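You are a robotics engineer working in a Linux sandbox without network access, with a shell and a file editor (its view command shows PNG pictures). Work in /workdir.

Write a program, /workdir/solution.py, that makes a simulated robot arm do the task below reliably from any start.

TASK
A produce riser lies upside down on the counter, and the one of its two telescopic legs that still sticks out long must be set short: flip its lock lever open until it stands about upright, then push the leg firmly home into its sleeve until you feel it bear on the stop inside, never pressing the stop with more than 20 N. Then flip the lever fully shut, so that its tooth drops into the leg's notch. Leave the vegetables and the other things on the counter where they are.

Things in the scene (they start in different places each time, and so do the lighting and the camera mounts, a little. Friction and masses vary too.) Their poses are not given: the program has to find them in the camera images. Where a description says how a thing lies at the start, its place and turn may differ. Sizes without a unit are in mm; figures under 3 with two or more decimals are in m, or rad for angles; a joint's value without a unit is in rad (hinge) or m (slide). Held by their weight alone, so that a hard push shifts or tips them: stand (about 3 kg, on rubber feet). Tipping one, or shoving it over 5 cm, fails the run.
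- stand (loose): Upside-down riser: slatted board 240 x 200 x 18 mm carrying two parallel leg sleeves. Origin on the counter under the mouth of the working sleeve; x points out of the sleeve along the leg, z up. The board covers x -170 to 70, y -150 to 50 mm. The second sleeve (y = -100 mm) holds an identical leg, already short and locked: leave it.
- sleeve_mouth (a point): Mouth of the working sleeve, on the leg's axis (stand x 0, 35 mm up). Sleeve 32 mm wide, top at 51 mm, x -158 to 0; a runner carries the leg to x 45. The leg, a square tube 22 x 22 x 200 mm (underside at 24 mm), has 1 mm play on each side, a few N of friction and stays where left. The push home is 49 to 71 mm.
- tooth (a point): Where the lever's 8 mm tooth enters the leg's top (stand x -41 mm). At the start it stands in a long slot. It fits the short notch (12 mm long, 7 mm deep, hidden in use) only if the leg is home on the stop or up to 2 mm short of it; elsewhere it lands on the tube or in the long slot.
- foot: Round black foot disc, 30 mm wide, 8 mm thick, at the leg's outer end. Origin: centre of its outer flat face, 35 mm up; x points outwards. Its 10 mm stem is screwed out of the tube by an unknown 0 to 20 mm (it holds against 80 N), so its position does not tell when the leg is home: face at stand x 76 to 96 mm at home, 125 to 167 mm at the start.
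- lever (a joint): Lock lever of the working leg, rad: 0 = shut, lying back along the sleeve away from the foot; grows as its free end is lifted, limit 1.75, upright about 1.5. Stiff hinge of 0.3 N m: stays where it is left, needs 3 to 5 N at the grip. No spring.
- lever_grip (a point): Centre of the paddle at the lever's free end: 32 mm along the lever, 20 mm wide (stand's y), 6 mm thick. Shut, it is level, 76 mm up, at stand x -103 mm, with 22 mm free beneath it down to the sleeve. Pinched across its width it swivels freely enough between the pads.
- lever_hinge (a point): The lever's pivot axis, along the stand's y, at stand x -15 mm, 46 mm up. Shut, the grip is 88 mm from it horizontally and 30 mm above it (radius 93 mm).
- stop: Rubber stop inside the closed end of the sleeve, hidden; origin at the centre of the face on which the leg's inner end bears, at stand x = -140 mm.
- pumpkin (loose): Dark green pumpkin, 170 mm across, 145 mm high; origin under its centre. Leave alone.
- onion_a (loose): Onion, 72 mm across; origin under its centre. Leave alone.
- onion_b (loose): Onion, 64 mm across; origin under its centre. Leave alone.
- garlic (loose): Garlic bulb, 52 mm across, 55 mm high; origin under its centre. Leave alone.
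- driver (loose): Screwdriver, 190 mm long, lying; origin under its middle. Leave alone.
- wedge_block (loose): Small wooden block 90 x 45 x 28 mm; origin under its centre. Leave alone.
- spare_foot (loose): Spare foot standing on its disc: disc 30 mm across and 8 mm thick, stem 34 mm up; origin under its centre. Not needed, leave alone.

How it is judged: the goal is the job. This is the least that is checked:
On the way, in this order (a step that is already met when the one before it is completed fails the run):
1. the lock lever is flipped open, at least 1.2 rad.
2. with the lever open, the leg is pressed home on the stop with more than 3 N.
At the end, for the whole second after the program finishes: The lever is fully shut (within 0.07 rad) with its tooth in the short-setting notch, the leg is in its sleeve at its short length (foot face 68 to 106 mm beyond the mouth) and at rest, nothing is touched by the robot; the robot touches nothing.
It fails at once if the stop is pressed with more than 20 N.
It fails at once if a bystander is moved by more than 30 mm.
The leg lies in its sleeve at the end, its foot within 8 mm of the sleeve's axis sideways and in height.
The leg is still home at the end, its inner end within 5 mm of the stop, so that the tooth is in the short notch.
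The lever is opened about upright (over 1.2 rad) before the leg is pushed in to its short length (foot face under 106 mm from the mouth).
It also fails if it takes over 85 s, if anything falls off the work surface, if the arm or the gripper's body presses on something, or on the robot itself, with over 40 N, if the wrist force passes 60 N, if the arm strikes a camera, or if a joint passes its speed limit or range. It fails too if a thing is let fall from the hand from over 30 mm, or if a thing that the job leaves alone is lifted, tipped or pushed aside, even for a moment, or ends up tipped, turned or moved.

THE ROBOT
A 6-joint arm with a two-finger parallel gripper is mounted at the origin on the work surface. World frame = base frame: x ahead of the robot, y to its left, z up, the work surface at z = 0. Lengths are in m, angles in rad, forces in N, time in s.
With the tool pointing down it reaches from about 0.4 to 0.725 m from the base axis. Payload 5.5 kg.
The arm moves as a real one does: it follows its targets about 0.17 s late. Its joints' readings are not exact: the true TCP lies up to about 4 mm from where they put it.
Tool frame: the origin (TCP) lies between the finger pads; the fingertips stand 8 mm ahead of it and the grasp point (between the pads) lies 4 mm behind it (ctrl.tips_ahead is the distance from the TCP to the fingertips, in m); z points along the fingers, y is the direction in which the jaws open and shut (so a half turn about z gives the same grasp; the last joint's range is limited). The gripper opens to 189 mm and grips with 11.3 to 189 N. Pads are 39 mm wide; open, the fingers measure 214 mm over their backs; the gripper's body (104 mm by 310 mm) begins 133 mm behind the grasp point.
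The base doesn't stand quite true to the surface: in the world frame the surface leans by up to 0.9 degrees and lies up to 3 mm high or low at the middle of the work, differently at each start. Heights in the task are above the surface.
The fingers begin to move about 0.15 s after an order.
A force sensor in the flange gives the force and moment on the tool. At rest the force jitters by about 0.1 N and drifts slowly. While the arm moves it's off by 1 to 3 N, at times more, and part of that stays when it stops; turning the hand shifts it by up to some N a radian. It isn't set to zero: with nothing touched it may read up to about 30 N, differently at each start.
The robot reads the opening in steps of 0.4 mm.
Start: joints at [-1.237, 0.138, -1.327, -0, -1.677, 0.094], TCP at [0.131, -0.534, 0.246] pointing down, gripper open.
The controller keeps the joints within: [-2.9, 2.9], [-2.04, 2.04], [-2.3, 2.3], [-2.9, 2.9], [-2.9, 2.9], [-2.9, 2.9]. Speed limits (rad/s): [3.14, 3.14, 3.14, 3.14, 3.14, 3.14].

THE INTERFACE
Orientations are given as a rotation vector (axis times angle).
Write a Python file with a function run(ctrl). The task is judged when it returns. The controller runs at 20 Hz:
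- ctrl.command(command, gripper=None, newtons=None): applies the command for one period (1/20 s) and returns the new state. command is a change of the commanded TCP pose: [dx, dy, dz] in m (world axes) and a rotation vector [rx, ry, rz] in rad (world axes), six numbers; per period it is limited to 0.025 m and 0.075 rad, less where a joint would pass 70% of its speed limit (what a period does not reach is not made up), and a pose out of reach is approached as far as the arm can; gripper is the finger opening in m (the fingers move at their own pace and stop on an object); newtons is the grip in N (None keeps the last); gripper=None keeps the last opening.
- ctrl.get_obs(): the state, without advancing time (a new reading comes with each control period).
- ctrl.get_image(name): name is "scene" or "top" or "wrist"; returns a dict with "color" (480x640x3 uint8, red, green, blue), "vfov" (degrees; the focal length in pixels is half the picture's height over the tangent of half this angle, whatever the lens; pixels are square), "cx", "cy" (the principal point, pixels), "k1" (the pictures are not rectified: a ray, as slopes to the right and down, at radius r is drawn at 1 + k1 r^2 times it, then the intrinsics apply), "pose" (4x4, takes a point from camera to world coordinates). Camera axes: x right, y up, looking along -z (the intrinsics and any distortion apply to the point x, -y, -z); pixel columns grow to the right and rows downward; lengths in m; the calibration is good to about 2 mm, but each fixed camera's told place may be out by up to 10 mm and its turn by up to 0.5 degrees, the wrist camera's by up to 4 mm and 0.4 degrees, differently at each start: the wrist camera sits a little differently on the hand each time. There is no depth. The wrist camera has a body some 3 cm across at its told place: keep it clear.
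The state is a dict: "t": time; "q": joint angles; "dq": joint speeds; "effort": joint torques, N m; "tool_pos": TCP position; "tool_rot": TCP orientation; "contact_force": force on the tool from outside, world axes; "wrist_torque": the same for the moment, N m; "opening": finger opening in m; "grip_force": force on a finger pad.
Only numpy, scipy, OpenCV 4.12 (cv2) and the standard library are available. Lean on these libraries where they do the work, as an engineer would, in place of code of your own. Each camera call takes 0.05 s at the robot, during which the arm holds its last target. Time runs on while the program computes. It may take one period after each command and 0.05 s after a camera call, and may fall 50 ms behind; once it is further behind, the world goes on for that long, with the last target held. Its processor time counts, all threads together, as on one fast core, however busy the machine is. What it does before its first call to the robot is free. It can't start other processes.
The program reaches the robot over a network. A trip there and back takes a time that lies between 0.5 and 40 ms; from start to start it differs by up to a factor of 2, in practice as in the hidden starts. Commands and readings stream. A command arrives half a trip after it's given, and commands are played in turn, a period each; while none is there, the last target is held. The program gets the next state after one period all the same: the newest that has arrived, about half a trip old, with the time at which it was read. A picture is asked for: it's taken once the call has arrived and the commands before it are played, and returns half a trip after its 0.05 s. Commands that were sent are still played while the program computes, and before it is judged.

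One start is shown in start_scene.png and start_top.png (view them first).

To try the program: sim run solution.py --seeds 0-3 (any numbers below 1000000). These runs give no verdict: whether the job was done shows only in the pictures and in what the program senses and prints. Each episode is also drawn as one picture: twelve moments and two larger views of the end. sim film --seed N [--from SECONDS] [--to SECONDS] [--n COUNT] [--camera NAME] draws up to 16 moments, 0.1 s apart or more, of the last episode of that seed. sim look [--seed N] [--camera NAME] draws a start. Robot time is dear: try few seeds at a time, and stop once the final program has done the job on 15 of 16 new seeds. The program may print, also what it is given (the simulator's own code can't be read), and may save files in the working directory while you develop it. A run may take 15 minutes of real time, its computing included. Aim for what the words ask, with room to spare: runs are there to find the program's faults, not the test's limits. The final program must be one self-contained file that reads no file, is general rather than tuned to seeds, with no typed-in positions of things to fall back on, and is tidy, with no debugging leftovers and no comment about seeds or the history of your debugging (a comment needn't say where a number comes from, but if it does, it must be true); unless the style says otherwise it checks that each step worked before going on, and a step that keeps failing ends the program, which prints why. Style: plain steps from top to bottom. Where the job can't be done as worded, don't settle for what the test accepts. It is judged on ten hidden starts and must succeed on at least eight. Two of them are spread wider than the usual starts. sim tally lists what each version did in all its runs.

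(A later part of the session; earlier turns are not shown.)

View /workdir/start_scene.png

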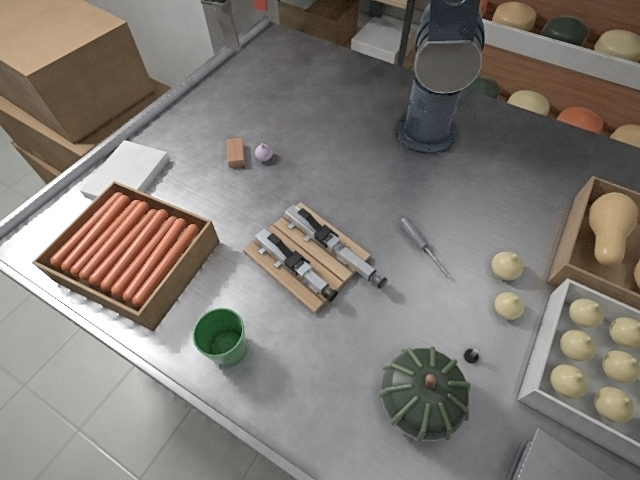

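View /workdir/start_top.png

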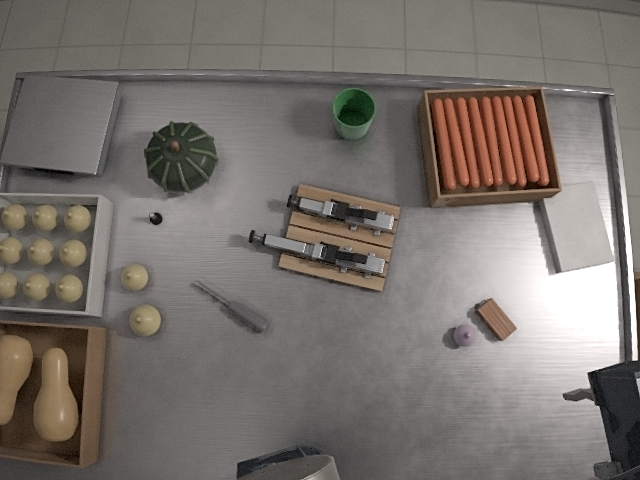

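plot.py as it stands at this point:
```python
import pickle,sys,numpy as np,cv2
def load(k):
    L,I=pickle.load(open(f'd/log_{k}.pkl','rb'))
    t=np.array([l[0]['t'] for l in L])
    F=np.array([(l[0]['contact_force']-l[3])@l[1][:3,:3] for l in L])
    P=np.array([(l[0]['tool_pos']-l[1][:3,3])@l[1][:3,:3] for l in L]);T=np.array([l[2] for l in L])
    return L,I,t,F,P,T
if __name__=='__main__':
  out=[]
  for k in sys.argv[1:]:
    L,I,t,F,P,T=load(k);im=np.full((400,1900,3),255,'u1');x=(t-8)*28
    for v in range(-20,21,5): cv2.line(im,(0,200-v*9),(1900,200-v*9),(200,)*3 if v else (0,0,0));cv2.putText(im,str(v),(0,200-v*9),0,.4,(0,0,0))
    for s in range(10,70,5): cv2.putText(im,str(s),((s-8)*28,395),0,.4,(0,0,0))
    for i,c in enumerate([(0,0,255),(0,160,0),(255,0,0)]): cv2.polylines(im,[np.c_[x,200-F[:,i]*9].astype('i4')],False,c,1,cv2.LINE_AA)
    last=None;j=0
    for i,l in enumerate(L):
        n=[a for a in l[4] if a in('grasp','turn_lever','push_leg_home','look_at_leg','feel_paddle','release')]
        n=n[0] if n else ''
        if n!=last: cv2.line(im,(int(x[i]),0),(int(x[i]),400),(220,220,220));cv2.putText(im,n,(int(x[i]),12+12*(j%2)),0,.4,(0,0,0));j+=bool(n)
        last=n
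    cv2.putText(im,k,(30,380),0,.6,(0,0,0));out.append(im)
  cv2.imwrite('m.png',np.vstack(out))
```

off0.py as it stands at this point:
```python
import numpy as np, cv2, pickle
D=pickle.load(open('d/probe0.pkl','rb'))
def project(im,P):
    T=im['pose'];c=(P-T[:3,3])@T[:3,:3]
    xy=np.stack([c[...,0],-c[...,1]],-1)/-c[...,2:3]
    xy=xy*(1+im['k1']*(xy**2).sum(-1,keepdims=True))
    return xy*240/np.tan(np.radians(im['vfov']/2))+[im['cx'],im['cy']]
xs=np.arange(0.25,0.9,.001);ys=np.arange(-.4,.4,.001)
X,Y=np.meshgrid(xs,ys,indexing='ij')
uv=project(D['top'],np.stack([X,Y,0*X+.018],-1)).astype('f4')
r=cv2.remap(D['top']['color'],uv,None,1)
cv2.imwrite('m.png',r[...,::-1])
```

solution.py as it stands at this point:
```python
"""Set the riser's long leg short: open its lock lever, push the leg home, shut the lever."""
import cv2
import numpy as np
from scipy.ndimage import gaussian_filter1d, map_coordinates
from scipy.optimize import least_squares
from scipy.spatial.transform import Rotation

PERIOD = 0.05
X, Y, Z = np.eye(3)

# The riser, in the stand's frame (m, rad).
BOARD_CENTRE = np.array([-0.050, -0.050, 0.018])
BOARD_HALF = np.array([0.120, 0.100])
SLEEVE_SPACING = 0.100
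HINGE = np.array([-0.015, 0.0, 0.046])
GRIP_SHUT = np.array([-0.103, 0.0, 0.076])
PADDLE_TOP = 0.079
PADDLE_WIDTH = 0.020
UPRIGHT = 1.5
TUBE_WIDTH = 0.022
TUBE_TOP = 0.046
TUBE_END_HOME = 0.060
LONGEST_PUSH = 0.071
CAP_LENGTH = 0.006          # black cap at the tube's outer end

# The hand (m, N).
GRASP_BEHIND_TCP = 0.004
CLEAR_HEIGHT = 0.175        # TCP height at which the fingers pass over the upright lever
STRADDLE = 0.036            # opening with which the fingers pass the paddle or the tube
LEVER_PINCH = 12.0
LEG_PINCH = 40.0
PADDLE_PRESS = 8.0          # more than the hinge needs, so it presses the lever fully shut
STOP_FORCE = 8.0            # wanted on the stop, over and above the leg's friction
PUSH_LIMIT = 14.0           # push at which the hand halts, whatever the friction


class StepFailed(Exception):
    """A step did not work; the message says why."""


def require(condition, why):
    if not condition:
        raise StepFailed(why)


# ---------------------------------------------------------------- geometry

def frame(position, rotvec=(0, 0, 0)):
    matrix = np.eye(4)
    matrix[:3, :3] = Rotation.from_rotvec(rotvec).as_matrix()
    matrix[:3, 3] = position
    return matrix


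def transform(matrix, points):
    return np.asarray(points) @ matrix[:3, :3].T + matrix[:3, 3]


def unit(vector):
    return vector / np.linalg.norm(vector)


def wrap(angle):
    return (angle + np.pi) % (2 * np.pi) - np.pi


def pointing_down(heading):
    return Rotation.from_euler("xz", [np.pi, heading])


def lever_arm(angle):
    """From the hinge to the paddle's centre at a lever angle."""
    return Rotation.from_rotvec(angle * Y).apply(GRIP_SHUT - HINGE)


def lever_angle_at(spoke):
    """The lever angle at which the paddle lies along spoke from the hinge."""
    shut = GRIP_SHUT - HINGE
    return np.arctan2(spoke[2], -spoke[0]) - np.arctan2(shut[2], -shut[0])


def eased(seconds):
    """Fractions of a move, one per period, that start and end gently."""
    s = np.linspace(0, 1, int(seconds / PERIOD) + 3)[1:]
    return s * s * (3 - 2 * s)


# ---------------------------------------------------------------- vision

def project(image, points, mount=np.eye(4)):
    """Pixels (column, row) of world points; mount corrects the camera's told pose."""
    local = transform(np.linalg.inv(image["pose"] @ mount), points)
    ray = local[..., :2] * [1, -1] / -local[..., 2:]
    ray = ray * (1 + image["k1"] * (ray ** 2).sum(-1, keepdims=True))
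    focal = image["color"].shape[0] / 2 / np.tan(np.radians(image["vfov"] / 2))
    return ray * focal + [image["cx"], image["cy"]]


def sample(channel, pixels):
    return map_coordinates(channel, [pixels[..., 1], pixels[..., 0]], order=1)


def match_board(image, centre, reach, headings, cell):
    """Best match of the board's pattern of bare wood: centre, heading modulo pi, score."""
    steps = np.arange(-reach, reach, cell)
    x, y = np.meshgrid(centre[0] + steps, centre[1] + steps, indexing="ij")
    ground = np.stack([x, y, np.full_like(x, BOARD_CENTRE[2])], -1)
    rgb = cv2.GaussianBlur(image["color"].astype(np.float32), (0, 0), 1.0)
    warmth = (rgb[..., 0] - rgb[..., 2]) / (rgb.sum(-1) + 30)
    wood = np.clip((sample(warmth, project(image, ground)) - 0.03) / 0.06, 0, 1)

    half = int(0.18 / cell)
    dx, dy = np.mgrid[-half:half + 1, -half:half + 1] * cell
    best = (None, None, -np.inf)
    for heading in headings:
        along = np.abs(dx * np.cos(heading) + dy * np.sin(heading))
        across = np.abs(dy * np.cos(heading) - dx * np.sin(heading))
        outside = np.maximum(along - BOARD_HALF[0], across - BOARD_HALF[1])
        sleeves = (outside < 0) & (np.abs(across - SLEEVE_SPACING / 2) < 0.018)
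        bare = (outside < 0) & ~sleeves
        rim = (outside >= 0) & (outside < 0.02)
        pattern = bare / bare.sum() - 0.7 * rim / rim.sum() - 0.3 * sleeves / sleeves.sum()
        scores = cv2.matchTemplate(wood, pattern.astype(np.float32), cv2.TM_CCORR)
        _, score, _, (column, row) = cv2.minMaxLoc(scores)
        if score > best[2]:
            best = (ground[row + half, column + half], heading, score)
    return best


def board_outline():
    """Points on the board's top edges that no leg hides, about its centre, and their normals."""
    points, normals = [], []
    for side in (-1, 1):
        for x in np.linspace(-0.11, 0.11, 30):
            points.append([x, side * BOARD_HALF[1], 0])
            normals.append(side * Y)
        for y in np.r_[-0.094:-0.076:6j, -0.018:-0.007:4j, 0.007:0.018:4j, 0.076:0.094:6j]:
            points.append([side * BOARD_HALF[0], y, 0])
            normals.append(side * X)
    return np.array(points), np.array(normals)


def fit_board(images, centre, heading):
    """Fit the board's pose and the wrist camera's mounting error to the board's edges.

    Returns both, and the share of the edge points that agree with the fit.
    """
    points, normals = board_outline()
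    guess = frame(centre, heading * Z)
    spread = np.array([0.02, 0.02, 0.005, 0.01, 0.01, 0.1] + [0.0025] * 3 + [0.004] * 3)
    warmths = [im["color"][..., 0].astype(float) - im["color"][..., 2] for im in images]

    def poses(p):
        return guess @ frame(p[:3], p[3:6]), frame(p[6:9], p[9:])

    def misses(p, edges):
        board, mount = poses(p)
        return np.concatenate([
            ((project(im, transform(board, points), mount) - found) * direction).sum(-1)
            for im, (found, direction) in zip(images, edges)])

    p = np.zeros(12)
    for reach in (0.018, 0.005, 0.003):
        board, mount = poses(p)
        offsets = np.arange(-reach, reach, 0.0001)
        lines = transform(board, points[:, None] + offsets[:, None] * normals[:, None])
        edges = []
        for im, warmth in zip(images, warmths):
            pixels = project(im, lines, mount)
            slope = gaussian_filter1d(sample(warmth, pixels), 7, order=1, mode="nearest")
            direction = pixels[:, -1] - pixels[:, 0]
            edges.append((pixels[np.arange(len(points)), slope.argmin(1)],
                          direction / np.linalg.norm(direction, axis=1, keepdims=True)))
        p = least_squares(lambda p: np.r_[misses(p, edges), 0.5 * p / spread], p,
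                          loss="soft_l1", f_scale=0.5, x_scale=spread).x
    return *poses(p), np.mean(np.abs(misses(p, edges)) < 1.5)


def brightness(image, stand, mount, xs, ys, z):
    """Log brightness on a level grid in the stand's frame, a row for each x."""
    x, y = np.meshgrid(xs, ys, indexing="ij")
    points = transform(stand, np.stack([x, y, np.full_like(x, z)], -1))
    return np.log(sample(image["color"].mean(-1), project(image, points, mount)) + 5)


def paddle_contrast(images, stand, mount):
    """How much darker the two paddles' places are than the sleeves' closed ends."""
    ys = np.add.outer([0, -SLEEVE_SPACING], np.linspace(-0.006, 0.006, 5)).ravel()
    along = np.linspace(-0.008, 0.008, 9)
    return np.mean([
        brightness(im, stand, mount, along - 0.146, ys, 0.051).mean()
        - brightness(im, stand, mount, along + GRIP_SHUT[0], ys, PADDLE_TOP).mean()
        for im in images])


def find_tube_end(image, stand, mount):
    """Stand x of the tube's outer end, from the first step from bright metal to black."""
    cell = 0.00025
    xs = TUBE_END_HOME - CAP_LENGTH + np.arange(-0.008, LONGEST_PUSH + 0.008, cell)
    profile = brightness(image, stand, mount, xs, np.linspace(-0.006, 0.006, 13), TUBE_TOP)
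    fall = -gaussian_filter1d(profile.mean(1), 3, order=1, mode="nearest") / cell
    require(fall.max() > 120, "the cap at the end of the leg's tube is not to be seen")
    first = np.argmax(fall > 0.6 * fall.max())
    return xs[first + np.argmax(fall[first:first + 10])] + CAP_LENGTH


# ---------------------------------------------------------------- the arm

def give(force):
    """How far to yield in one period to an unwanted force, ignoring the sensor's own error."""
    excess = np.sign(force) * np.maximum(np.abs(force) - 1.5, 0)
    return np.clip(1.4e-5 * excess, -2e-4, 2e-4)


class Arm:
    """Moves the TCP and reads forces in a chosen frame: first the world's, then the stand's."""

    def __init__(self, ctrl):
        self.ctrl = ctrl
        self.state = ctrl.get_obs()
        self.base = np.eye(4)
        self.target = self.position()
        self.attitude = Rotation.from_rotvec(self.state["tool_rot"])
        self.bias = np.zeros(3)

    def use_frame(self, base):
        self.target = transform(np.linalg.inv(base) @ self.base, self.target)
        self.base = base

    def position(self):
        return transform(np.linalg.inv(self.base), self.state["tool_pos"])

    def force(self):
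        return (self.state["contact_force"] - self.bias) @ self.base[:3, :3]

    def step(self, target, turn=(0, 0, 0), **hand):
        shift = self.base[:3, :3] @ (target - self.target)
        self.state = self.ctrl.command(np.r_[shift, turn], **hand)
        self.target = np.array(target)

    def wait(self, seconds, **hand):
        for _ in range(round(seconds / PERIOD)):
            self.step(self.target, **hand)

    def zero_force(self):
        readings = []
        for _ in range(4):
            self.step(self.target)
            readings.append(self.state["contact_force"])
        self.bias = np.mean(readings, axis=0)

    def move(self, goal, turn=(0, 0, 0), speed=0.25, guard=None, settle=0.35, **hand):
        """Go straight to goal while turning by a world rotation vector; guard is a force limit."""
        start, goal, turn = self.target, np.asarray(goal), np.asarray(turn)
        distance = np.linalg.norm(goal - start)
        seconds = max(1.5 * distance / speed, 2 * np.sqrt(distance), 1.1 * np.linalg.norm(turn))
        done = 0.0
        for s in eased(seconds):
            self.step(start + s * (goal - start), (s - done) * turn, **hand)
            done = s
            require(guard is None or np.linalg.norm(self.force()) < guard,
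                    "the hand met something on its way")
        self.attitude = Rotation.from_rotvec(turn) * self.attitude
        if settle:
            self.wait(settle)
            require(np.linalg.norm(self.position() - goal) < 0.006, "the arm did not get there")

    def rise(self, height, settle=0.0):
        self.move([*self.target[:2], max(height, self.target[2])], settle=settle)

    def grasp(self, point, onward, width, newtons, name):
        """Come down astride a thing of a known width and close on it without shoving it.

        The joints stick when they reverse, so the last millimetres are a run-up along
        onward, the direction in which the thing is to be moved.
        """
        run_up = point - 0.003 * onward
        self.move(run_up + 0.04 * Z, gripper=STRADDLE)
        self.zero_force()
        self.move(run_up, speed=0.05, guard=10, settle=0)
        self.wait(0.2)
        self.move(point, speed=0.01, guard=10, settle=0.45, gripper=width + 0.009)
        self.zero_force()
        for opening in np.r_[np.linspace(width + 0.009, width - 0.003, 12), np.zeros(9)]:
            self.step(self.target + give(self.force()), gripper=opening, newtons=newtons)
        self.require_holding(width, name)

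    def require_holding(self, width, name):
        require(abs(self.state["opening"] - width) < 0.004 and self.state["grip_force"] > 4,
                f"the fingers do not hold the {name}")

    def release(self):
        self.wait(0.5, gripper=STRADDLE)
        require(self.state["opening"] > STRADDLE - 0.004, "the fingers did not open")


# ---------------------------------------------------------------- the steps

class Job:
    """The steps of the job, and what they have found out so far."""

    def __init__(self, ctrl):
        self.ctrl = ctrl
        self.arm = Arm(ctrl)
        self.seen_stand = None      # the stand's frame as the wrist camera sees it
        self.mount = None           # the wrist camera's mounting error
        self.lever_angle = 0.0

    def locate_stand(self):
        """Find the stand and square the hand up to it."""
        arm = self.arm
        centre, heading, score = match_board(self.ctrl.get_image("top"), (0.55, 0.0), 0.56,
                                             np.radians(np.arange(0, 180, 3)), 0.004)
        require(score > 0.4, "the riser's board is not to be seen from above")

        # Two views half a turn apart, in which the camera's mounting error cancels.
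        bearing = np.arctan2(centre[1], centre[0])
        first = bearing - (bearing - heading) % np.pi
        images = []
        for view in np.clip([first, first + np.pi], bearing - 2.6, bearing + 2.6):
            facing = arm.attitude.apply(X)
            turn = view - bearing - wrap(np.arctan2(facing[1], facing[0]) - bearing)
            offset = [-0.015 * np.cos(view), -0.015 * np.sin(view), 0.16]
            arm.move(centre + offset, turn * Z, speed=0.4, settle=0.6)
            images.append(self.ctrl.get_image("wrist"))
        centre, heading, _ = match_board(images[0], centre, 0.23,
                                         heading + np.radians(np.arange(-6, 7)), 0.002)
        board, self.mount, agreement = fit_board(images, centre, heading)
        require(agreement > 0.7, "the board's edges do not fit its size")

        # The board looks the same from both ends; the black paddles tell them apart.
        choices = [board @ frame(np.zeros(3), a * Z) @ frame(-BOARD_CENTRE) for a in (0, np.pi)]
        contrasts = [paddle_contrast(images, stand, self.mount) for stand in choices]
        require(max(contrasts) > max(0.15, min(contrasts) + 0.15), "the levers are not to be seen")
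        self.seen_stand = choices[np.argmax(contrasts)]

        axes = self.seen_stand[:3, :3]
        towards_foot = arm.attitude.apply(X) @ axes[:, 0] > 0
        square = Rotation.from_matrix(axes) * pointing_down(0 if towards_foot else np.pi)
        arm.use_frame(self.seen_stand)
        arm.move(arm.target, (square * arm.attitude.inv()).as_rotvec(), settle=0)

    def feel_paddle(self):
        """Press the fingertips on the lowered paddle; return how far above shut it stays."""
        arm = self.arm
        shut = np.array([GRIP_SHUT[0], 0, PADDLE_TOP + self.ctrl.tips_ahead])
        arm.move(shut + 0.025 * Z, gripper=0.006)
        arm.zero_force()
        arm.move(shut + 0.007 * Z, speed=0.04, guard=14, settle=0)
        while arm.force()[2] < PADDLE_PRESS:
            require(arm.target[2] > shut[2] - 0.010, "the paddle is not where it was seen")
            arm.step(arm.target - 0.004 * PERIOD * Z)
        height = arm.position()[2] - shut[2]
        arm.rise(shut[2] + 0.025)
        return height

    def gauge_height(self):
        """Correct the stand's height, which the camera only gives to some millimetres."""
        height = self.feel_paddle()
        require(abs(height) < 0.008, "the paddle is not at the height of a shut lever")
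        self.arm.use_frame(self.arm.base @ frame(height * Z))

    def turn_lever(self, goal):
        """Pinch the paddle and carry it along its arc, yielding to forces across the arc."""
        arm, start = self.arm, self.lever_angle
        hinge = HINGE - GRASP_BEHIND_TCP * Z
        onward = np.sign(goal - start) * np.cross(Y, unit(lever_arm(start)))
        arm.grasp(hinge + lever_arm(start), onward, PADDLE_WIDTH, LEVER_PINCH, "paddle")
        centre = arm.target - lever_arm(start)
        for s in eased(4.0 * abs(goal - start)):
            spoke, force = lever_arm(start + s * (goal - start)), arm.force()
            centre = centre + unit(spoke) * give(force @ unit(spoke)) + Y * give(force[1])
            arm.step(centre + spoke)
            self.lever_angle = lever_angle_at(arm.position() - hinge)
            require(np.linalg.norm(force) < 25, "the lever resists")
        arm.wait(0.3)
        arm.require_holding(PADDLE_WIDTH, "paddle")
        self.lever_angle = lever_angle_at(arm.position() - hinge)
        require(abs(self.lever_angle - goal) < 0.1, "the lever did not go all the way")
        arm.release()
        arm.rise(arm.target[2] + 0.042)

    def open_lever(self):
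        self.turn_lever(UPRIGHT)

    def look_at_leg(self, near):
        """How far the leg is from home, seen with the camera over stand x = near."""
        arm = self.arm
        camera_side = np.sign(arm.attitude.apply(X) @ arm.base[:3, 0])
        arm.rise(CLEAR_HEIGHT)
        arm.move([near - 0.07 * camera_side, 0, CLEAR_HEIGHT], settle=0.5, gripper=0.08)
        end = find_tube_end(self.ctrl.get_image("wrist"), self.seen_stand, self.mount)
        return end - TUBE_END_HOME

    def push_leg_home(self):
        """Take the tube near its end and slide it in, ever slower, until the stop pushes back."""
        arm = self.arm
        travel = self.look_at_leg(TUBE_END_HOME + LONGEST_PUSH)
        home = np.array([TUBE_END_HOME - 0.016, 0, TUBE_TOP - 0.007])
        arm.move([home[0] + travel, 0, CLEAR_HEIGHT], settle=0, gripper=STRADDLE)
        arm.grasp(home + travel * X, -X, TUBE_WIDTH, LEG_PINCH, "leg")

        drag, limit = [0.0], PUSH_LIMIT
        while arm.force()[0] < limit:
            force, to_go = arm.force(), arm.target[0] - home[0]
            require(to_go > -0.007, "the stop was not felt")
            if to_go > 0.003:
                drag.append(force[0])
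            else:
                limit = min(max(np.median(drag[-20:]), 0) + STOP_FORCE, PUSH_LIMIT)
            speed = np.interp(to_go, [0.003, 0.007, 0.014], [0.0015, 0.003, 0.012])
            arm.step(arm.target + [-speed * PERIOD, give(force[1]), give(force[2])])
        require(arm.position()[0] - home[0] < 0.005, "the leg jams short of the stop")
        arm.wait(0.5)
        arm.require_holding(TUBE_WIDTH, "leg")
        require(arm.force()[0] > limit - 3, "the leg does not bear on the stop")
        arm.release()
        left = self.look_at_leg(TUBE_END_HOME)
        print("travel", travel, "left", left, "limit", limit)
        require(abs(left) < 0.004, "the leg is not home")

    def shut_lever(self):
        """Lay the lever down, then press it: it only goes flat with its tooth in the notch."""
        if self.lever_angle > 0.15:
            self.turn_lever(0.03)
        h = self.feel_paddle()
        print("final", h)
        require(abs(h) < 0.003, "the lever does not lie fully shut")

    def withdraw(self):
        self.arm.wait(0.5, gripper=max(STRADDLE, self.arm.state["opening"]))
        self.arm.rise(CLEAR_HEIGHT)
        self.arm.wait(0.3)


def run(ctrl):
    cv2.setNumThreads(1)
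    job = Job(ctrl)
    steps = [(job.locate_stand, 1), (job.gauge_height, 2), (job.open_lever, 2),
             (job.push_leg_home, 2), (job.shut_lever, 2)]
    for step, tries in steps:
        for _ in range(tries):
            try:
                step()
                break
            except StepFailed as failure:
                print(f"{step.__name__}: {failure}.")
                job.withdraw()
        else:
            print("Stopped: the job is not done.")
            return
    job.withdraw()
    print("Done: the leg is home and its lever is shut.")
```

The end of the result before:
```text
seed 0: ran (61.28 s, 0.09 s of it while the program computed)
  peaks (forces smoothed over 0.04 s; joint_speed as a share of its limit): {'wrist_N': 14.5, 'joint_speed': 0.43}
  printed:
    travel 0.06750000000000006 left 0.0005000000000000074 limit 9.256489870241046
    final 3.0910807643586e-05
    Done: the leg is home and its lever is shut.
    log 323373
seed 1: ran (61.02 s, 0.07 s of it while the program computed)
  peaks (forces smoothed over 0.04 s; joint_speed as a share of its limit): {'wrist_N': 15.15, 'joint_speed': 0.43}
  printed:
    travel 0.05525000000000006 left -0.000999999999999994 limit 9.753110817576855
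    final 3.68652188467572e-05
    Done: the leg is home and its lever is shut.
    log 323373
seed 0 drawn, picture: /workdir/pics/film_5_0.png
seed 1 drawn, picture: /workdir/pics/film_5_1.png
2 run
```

```bash
cd /workdir; python3 plot.py 323373; sed -i "s/I\[0\]\['cx'\]\*1000/abs(I[0]['pose'][0,3])*1e6/" wrap.txt
```

View /workdir/m.png

View /workdir/pics/film_5_1.png

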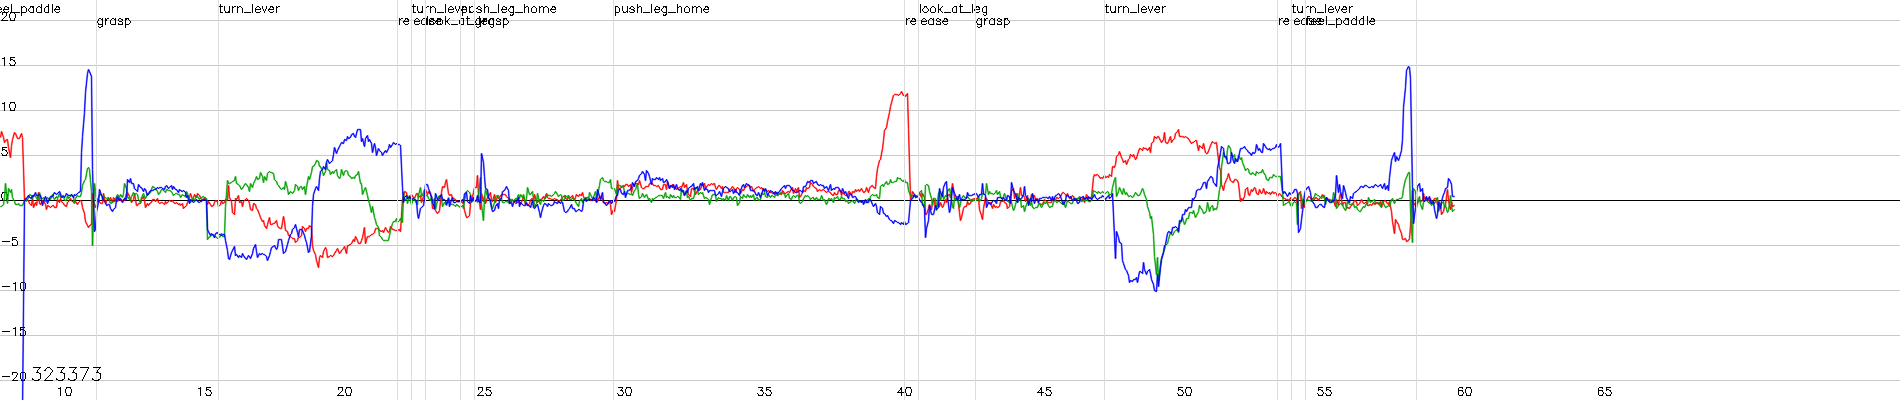

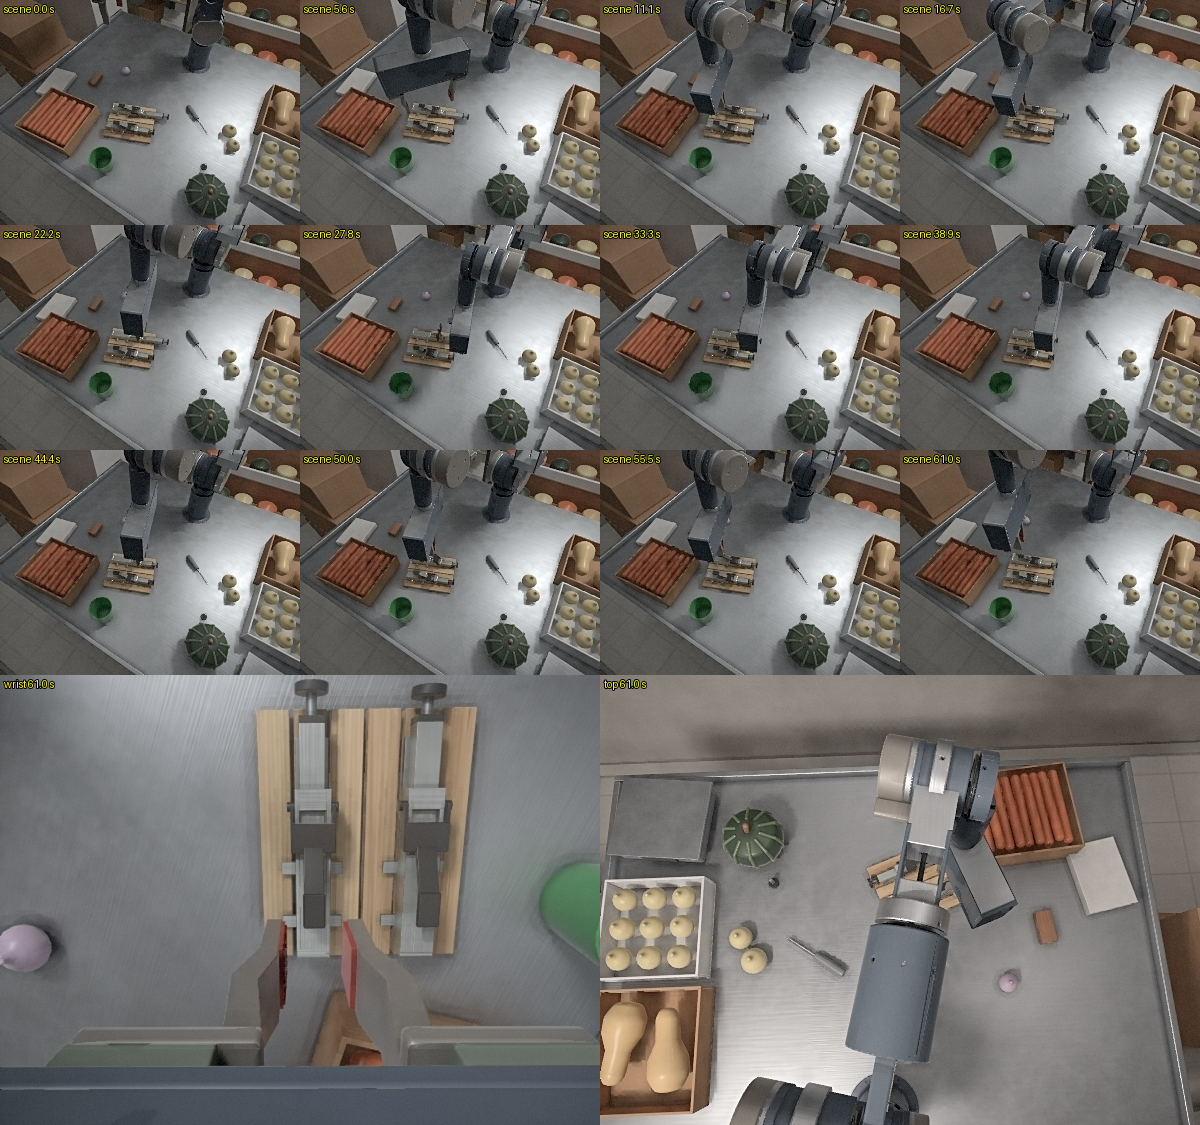

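```bash
cd /workdir; cat solution.py wrap.txt > dev.py; rm d/log_*; sim run dev.py --seeds 6-9
cat > marg.py <<'E'
import glob,pickle,numpy as np,cv2,os
from solution import *
np.set_printoptions(precision=3,suppress=True,linewidth=200)
out=[];keys=[]
for f in sorted(glob.glob('d/log_*'),key=os.path.getmtime):
    L,I=pickle.load(open(f,'rb'));keys.append(f[6:-4])
    c,h,s=match_board(I[0],(.55,0),.56,np.radians(np.arange(0,180,3)),.004)
    c2,h2,s2=match_board(I[1],c,.23,h+np.radians(np.arange(-6,7)),.002)
    B,M,a=fit_board(I[1:3],c2,h2)
    ch=[B@frame(np.zeros(3),a*Z)@frame(-BOARD_CENTRE) for a in (0,np.pi)];con=np.array([paddle_contrast(I[1:3],s_,M) for s_ in ch]);S=ch[con.argmax()]
    fl=[]
    for im in I[3:5]:
        xs=.054+np.arange(-.008,.079,.00025);p=brightness(im,S,M,xs,np.linspace(-.006,.006,13),TUBE_TOP)
        fall=-gaussian_filter1d(p.mean(1),3,order=1,mode='nearest')/.00025;e=find_tube_end(im,S,M)-.006
        fl+=[fall[abs(xs-e)<.002].max(),np.r_[0,fall[xs<e-.003]].max(),fall[xs>e+.003].max()]
        uv=project(im,transform(S,[.07,0,.046]),M).astype(int);t=im['color'][max(uv[1]-160,0):,uv[0]-70:uv[0]+70,::-1][:280];out.append(t)
    print(keys[-1],B[:3,3],'%.0f score %.2f %.2f agree %.2f'%(np.degrees(h2),s,s2,a),con,np.round(fl),'dz %.1f'%((L[-1][1][2,3]-S[2,3])*1e3))
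while len(out)%12: out.append(out[0]*0)
cv2.imwrite('m2.png',np.vstack([np.hstack(out[i:i+12]) for i in range(0,len(out),12)]))
open('keys','w').write(' '.join(keys))
E
python3 marg.py; python3 plot.py $(cat keys)
```

View /workdir/m.png

View /workdir/m2.png

```text
seed 6: ran (61.27 s, 0.07 s of it while the program computed)
  peaks (forces smoothed over 0.04 s; joint_speed as a share of its limit): {'wrist_N': 16.74, 'joint_speed': 0.43}
  printed:
    travel 0.056750000000000064 left -0.0002499999999999933 limit 10.450205296587145
    final 4.250444898068473e-05
    Done: the leg is home and its lever is shut.
    log 315614
seed 7: ran (60.42 s, 0.12 s of it while the program computed)
  peaks (forces smoothed over 0.04 s; joint_speed as a share of its limit): {'wrist_N': 13.8, 'joint_speed': 0.43}
  printed:
    travel 0.056250000000000064 left 0.0005000000000000074 limit 8.39420839271591
    final 3.1107832659887924e-05
    Done: the leg is home and its lever is shut.
    log 253493
seed 8: ran (61.52 s, 0.07 s of it while the program computed)
  peaks (forces smoothed over 0.04 s; joint_speed as a share of its limit): {'wrist_N': 18.63, 'joint_speed': 0.43}
  printed:
    travel 0.06925000000000006 left 0.0005000000000000074 limit 9.0647976388039
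    final -8.480756374454335e-06
    Done: the leg is home and its lever is shut.
    log 303393
seed 9: ran (62.06 s, 0.07 s of it while the program computed)
  peaks (forces smoothed over 0.04 s; joint_speed as a share of its limit): {'wrist_N': 14.82, 'joint_speed': 0.43}
  printed:
    travel 0.06475000000000006 left -0.0002499999999999933 limit 9.46908736740931
    final -3.0424837581602415e-05
    Done: the leg is home and its lever is shut.
    log 291897
seed 6 drawn, picture: /workdir/pics/film_9_6.png
seed 7 drawn, picture: /workdir/pics/film_9_7.png
seed 8 drawn, picture: /workdir/pics/film_9_8.png
seed 9 drawn, picture: /workdir/pics/film_9_9.png
4 run
253493 [ 0.509 -0.106  0.017] 77 score 0.78 0.83 agree 1.00 [0.855 0.129] [430.   5.  40. 429.   1. 161.] dz 2.5
291897 [ 0.604 -0.071  0.016] 103 score 0.74 0.80 agree 1.00 [0.68  0.164] [291.   7. 108. 290.   1. 106.] dz 1.8
315614 [ 0.627 -0.058  0.02 ] 108 score 0.76 0.81 agree 1.00 [ 0.958 -0.022] [502.   8.  19. 433.  10. 213.] dz 1.1
303393 [0.482 0.094 0.017] 103 score 0.80 0.83 agree 1.00 [1.013 0.016] [455.   7.  46. 513.   4. 154.] dz 2.2
```

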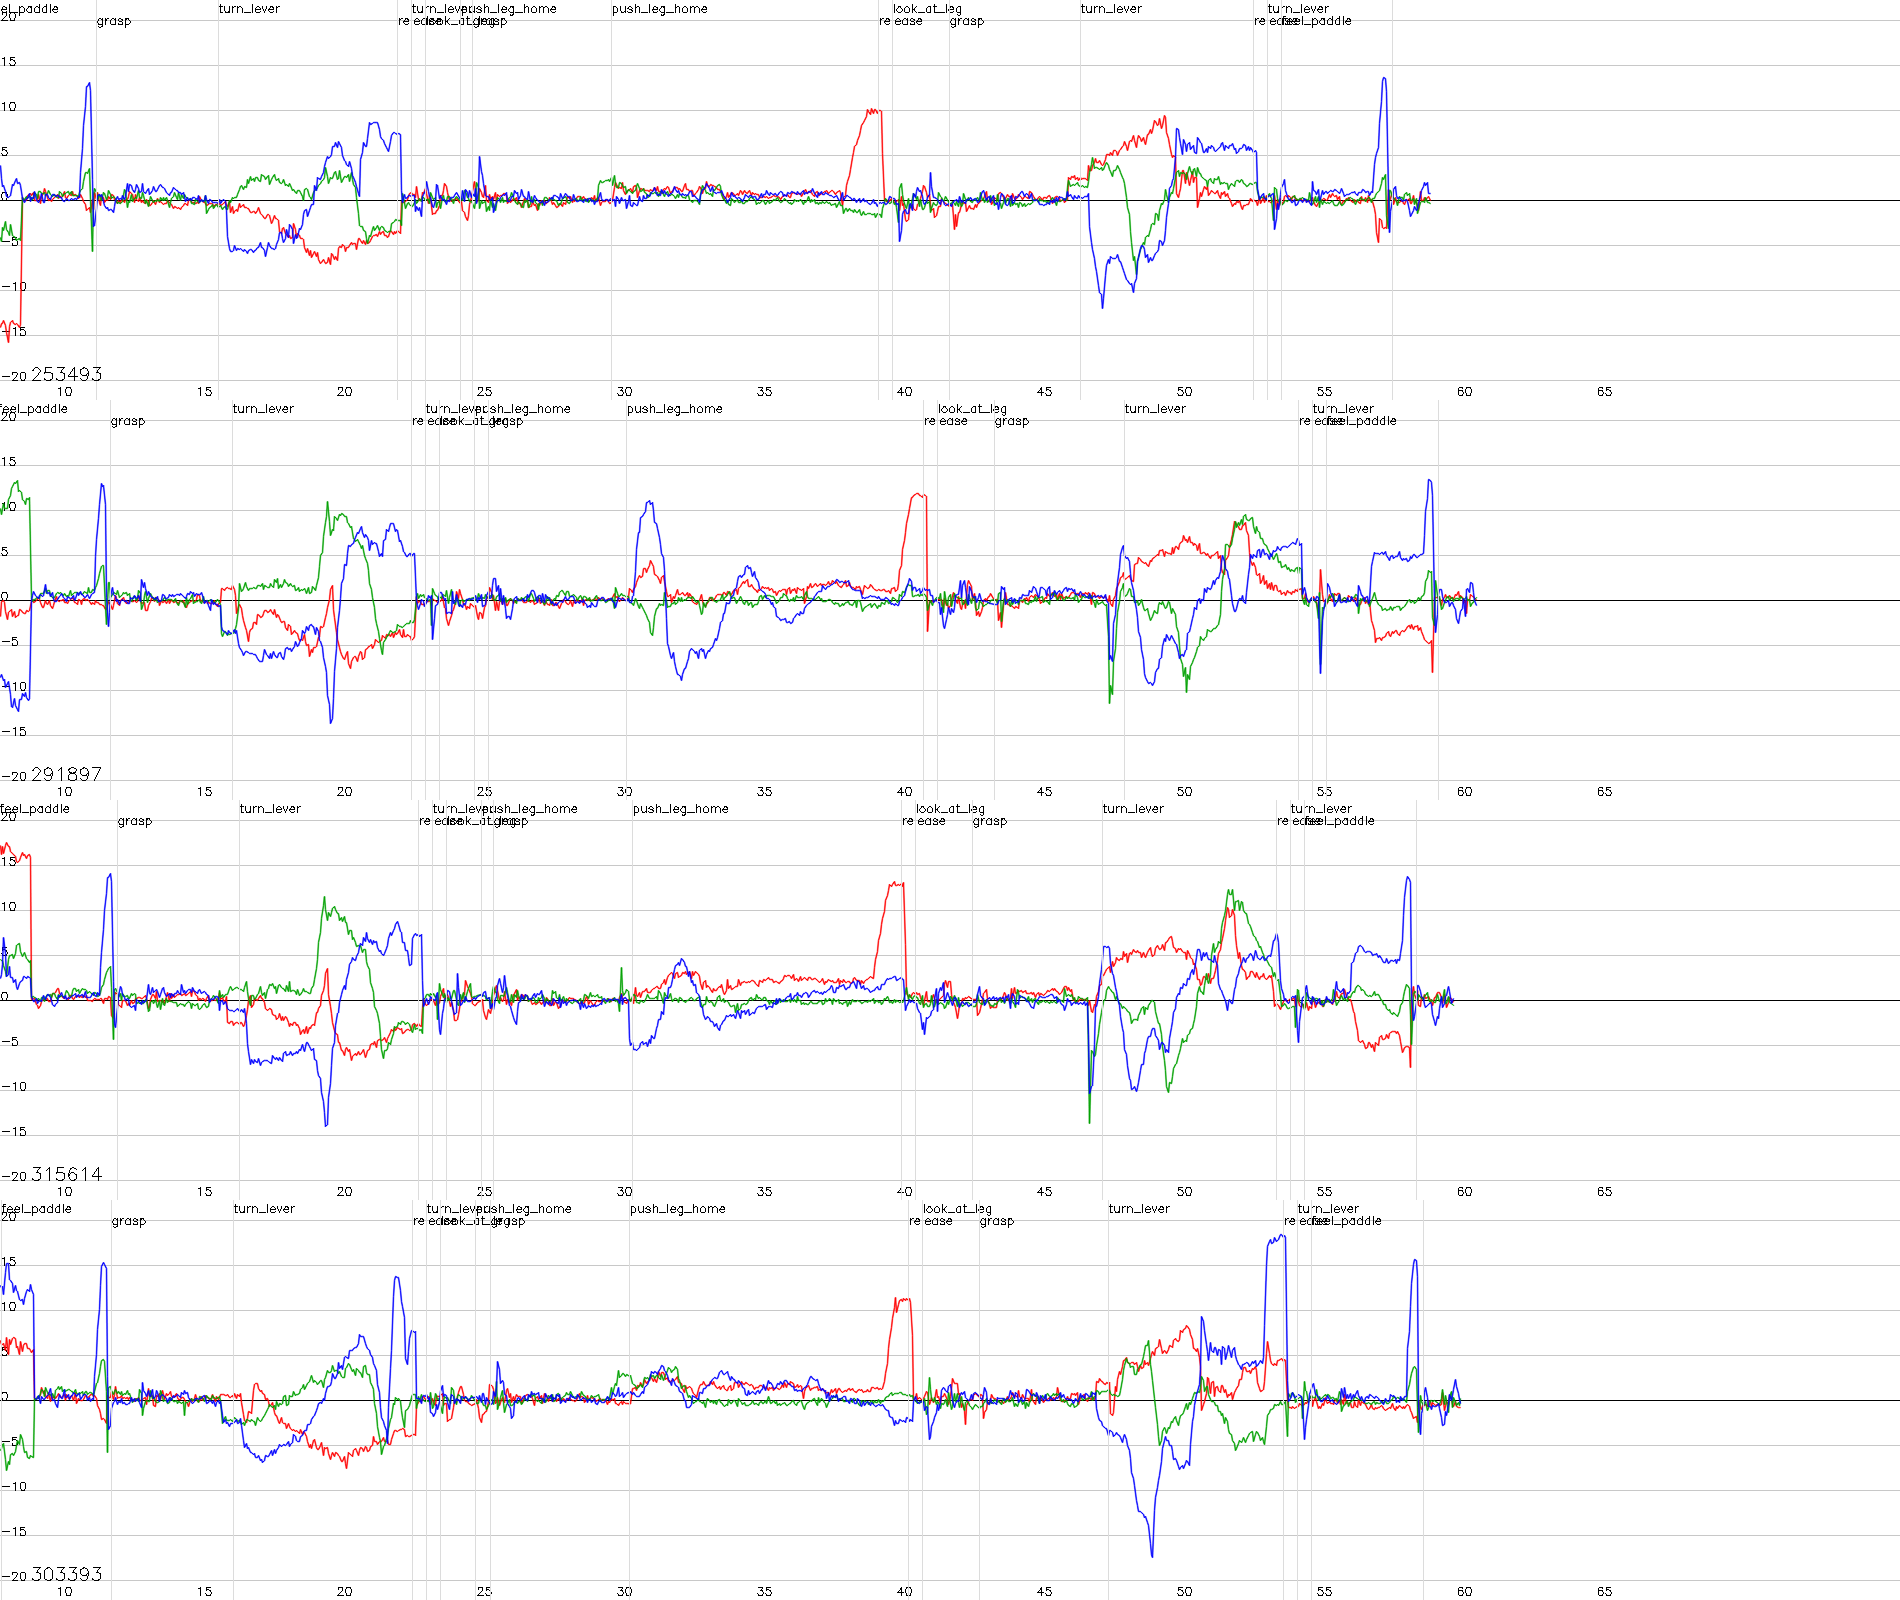

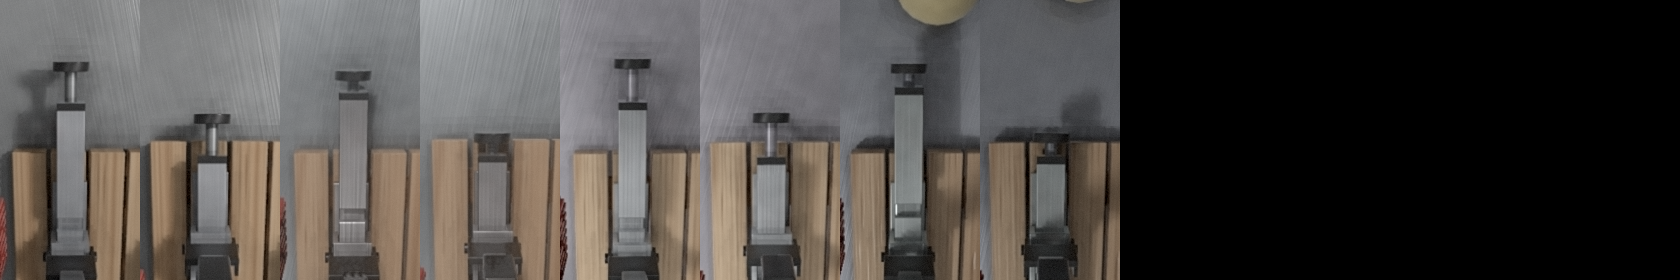

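```bash
cd /workdir; python3 - <<'E'
s=open('solution.py').read()
def rep(a,b):
    global s
    assert s.count(a)==1,a
    s=s.replace(a,b)
rep('''

# ---------------------------------------------------------------- vision
''','''

def steady(seconds):
    """Fractions of a move at constant speed, with half a second's ramp at each end."""
    speed = np.convolve(np.ones(int(seconds / PERIOD) + 1), np.ones(10))
    return np.cumsum(speed) / speed.sum()


# ---------------------------------------------------------------- vision
''')
rep("for s in eased(4.0 * abs(goal - start)):","for s in steady(abs(goal - start) / LEVER_SPEED):")
rep("UPRIGHT = 1.5\n","UPRIGHT = 1.5\nNEARLY_SHUT = 0.05          # from here the fingertips press the lever the rest of the way\n")
rep("# The hand (m, N).","# The hand (m, N, rad/s).")
rep("LEVER_PINCH = 12.0\n","LEVER_SPEED = 0.19\nLEVER_PINCH = 12.0\n")
rep("width - 0.003, 12)","width - 0.003, 18)")
rep('''        print("travel", travel, "left", left, "limit", limit)
''','')
rep('''        left = self.look_at_leg(TUBE_END_HOME)
        require(abs(left) < 0.004,''','''        require(abs(self.look_at_leg(TUBE_END_HOME)) < 0.004,''')
rep('''        if self.lever_angle > 0.15:
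            self.turn_lever(0.03)
        h = self.feel_paddle()
        print("final", h)
        require(abs(h) < 0.003,''','''        if self.lever_angle > NEARLY_SHUT + 0.1:
            self.turn_lever(NEARLY_SHUT)
        require(abs(self.feel_paddle()) < 0.002,''')
rep('''        self.seen_stand = None  ''','''        self.rough_board = None     # the board's centre and heading, to a centimetre or two
        self.seen_stand = None  ''')
rep('''    def locate_stand(self):
        """Find the stand and square the hand up to it."""
        arm = self.arm
''','''    def spot_board(self):
        """Search the arm's whole reach for the board in the overhead picture."""
''')
rep('''from above")

        # Two views half a turn apart, in which the camera's mounting error cancels.
''','''from above")
        self.rough_board = centre, heading

    def locate_stand(self):
        """Measure the stand's pose with the wrist camera and square the hand up to it."""
        arm = self.arm
        centre, heading = self.rough_board

        # Two views half a turn apart, in which the camera's mounting error cancels.
''')
rep('''        board, self.mount, agreement''','''        self.rough_board = centre, heading
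        board, self.mount, agreement''')
rep('''    def open_lever(self):
''','''    def open_lever(self):
        """Flip the lever upright; the paddle still being in the fingers there proves it."""
''')
s=s[:s.index('    def withdraw(self):')]+'''    def withdraw(self):
        """Let go of anything held and rise clear."""
        self.arm.wait(0.5, gripper=max(STRADDLE, self.arm.state["opening"]))
        self.arm.rise(CLEAR_HEIGHT)
        self.arm.wait(0.3)

    def attempt(self, step):
        """Do a step; if it fails, back off and try it once more."""
        try:
            step()
        except StepFailed as failure:
            print(f"Trying {step.__name__} again: {failure}.")
            self.withdraw()
            step()


def run(ctrl):
    cv2.setNumThreads(1)
    job = Job(ctrl)
    try:
        job.attempt(job.spot_board)
        job.attempt(job.locate_stand)
        job.attempt(job.gauge_height)
        job.attempt(job.open_lever)
        job.attempt(job.push_leg_home)
        job.attempt(job.shut_lever)
        print("Done: the leg is home and its lever is shut.")
    except StepFailed as failure:
        print(f"Stopped: {failure}.")
    job.withdraw()
'''
rep('''    def rise(self, height, settle=0.0):
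        self.move([*self.target[:2], max(height, self.target[2])], settle=settle)''','''    def rise(self, height):
        self.move([*self.target[:2], max(height, self.target[2])], settle=0)''')
open('solution.py','w').write(s)
E
python3 - <<'E'
import pickle,cv2,numpy as np
from solution import *
D=pickle.load(open('d/probe0.pkl','rb'))['top']
for i in range(1,13):
    D['color']=cv2.imread(f'pics/look_{i}.png')[...,::-1]
    c,h,s=match_board(D,(.55,0),.56,np.radians(np.arange(0,180,3)),.004)
    uv=project(D,c).astype(int);im=D['color'].copy();cv2.circle(im,tuple(map(int,uv)),85,(110,110,110),-1);D['color']=im
    print(i-1,c.round(3),round(np.degrees(h)),round(s,2),'runner-up',round(match_board(D,(.55,0),.56,np.radians(np.arange(0,180,3)),.004)[2],2))
E
cat solution.py wrap.txt > dev.py; rm d/log_*; sim run dev.py --seeds 8-9; python3 marg.py; python3 plot.py $(cat keys)
```

View /workdir/m.png

```text
0 [ 0.554 -0.116  0.018] 69 0.76 runner-up 0.33
1 [ 0.598 -0.124  0.018] 111 0.82 runner-up 0.33
2 [ 0.542 -0.036  0.018] 75 0.81 runner-up 0.32
3 [ 0.518 -0.068  0.018] 93 0.78 runner-up 0.29
4 [ 0.538 -0.076  0.018] 63 0.81 runner-up 0.3
5 [0.594 0.04  0.018] 78 0.78 runner-up 0.33
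6 [ 0.626 -0.064  0.018] 105 0.77 runner-up 0.32
7 [ 0.502 -0.132  0.018] 69 0.79 runner-up 0.3
8 [0.474 0.092 0.018] 108 0.81 runner-up 0.34
9 [ 0.602 -0.08   0.018] 105 0.78 runner-up 0.33
10 [ 0.606 -0.108  0.018] 72 0.8 runner-up 0.33
11 [ 0.538 -0.032  0.018] 63 0.81 runner-up 0.29
seed 8: ran (66.77 s, 0.07 s of it while the program computed)
  peaks (forces smoothed over 0.04 s; joint_speed as a share of its limit): {'wrist_N': 18.49, 'joint_speed': 0.43}
  printed:
    Done: the leg is home and its lever is shut.
    log 303393
seed 9: ran (67.01 s, 0.07 s of it while the program computed)
  peaks (forces smoothed over 0.04 s; joint_speed as a share of its limit): {'wrist_N': 14.7, 'joint_speed': 0.43}
  printed:
    Done: the leg is home and its lever is shut.
    log 291897
seed 8 drawn, picture: /workdir/pics/film_11_8.png
seed 9 drawn, picture: /workdir/pics/film_11_9.png
2 run
303393 [0.482 0.094 0.017] 103 score 0.80 0.83 agree 1.00 [1.013 0.016] [470.   9.  20. 476.   2. 145.] dz 2.2
291897 [ 0.604 -0.071  0.016] 103 score 0.74 0.80 agree 1.00 [0.68  0.164] [277.   7. 106. 297.   1. 102.] dz 1.8
```

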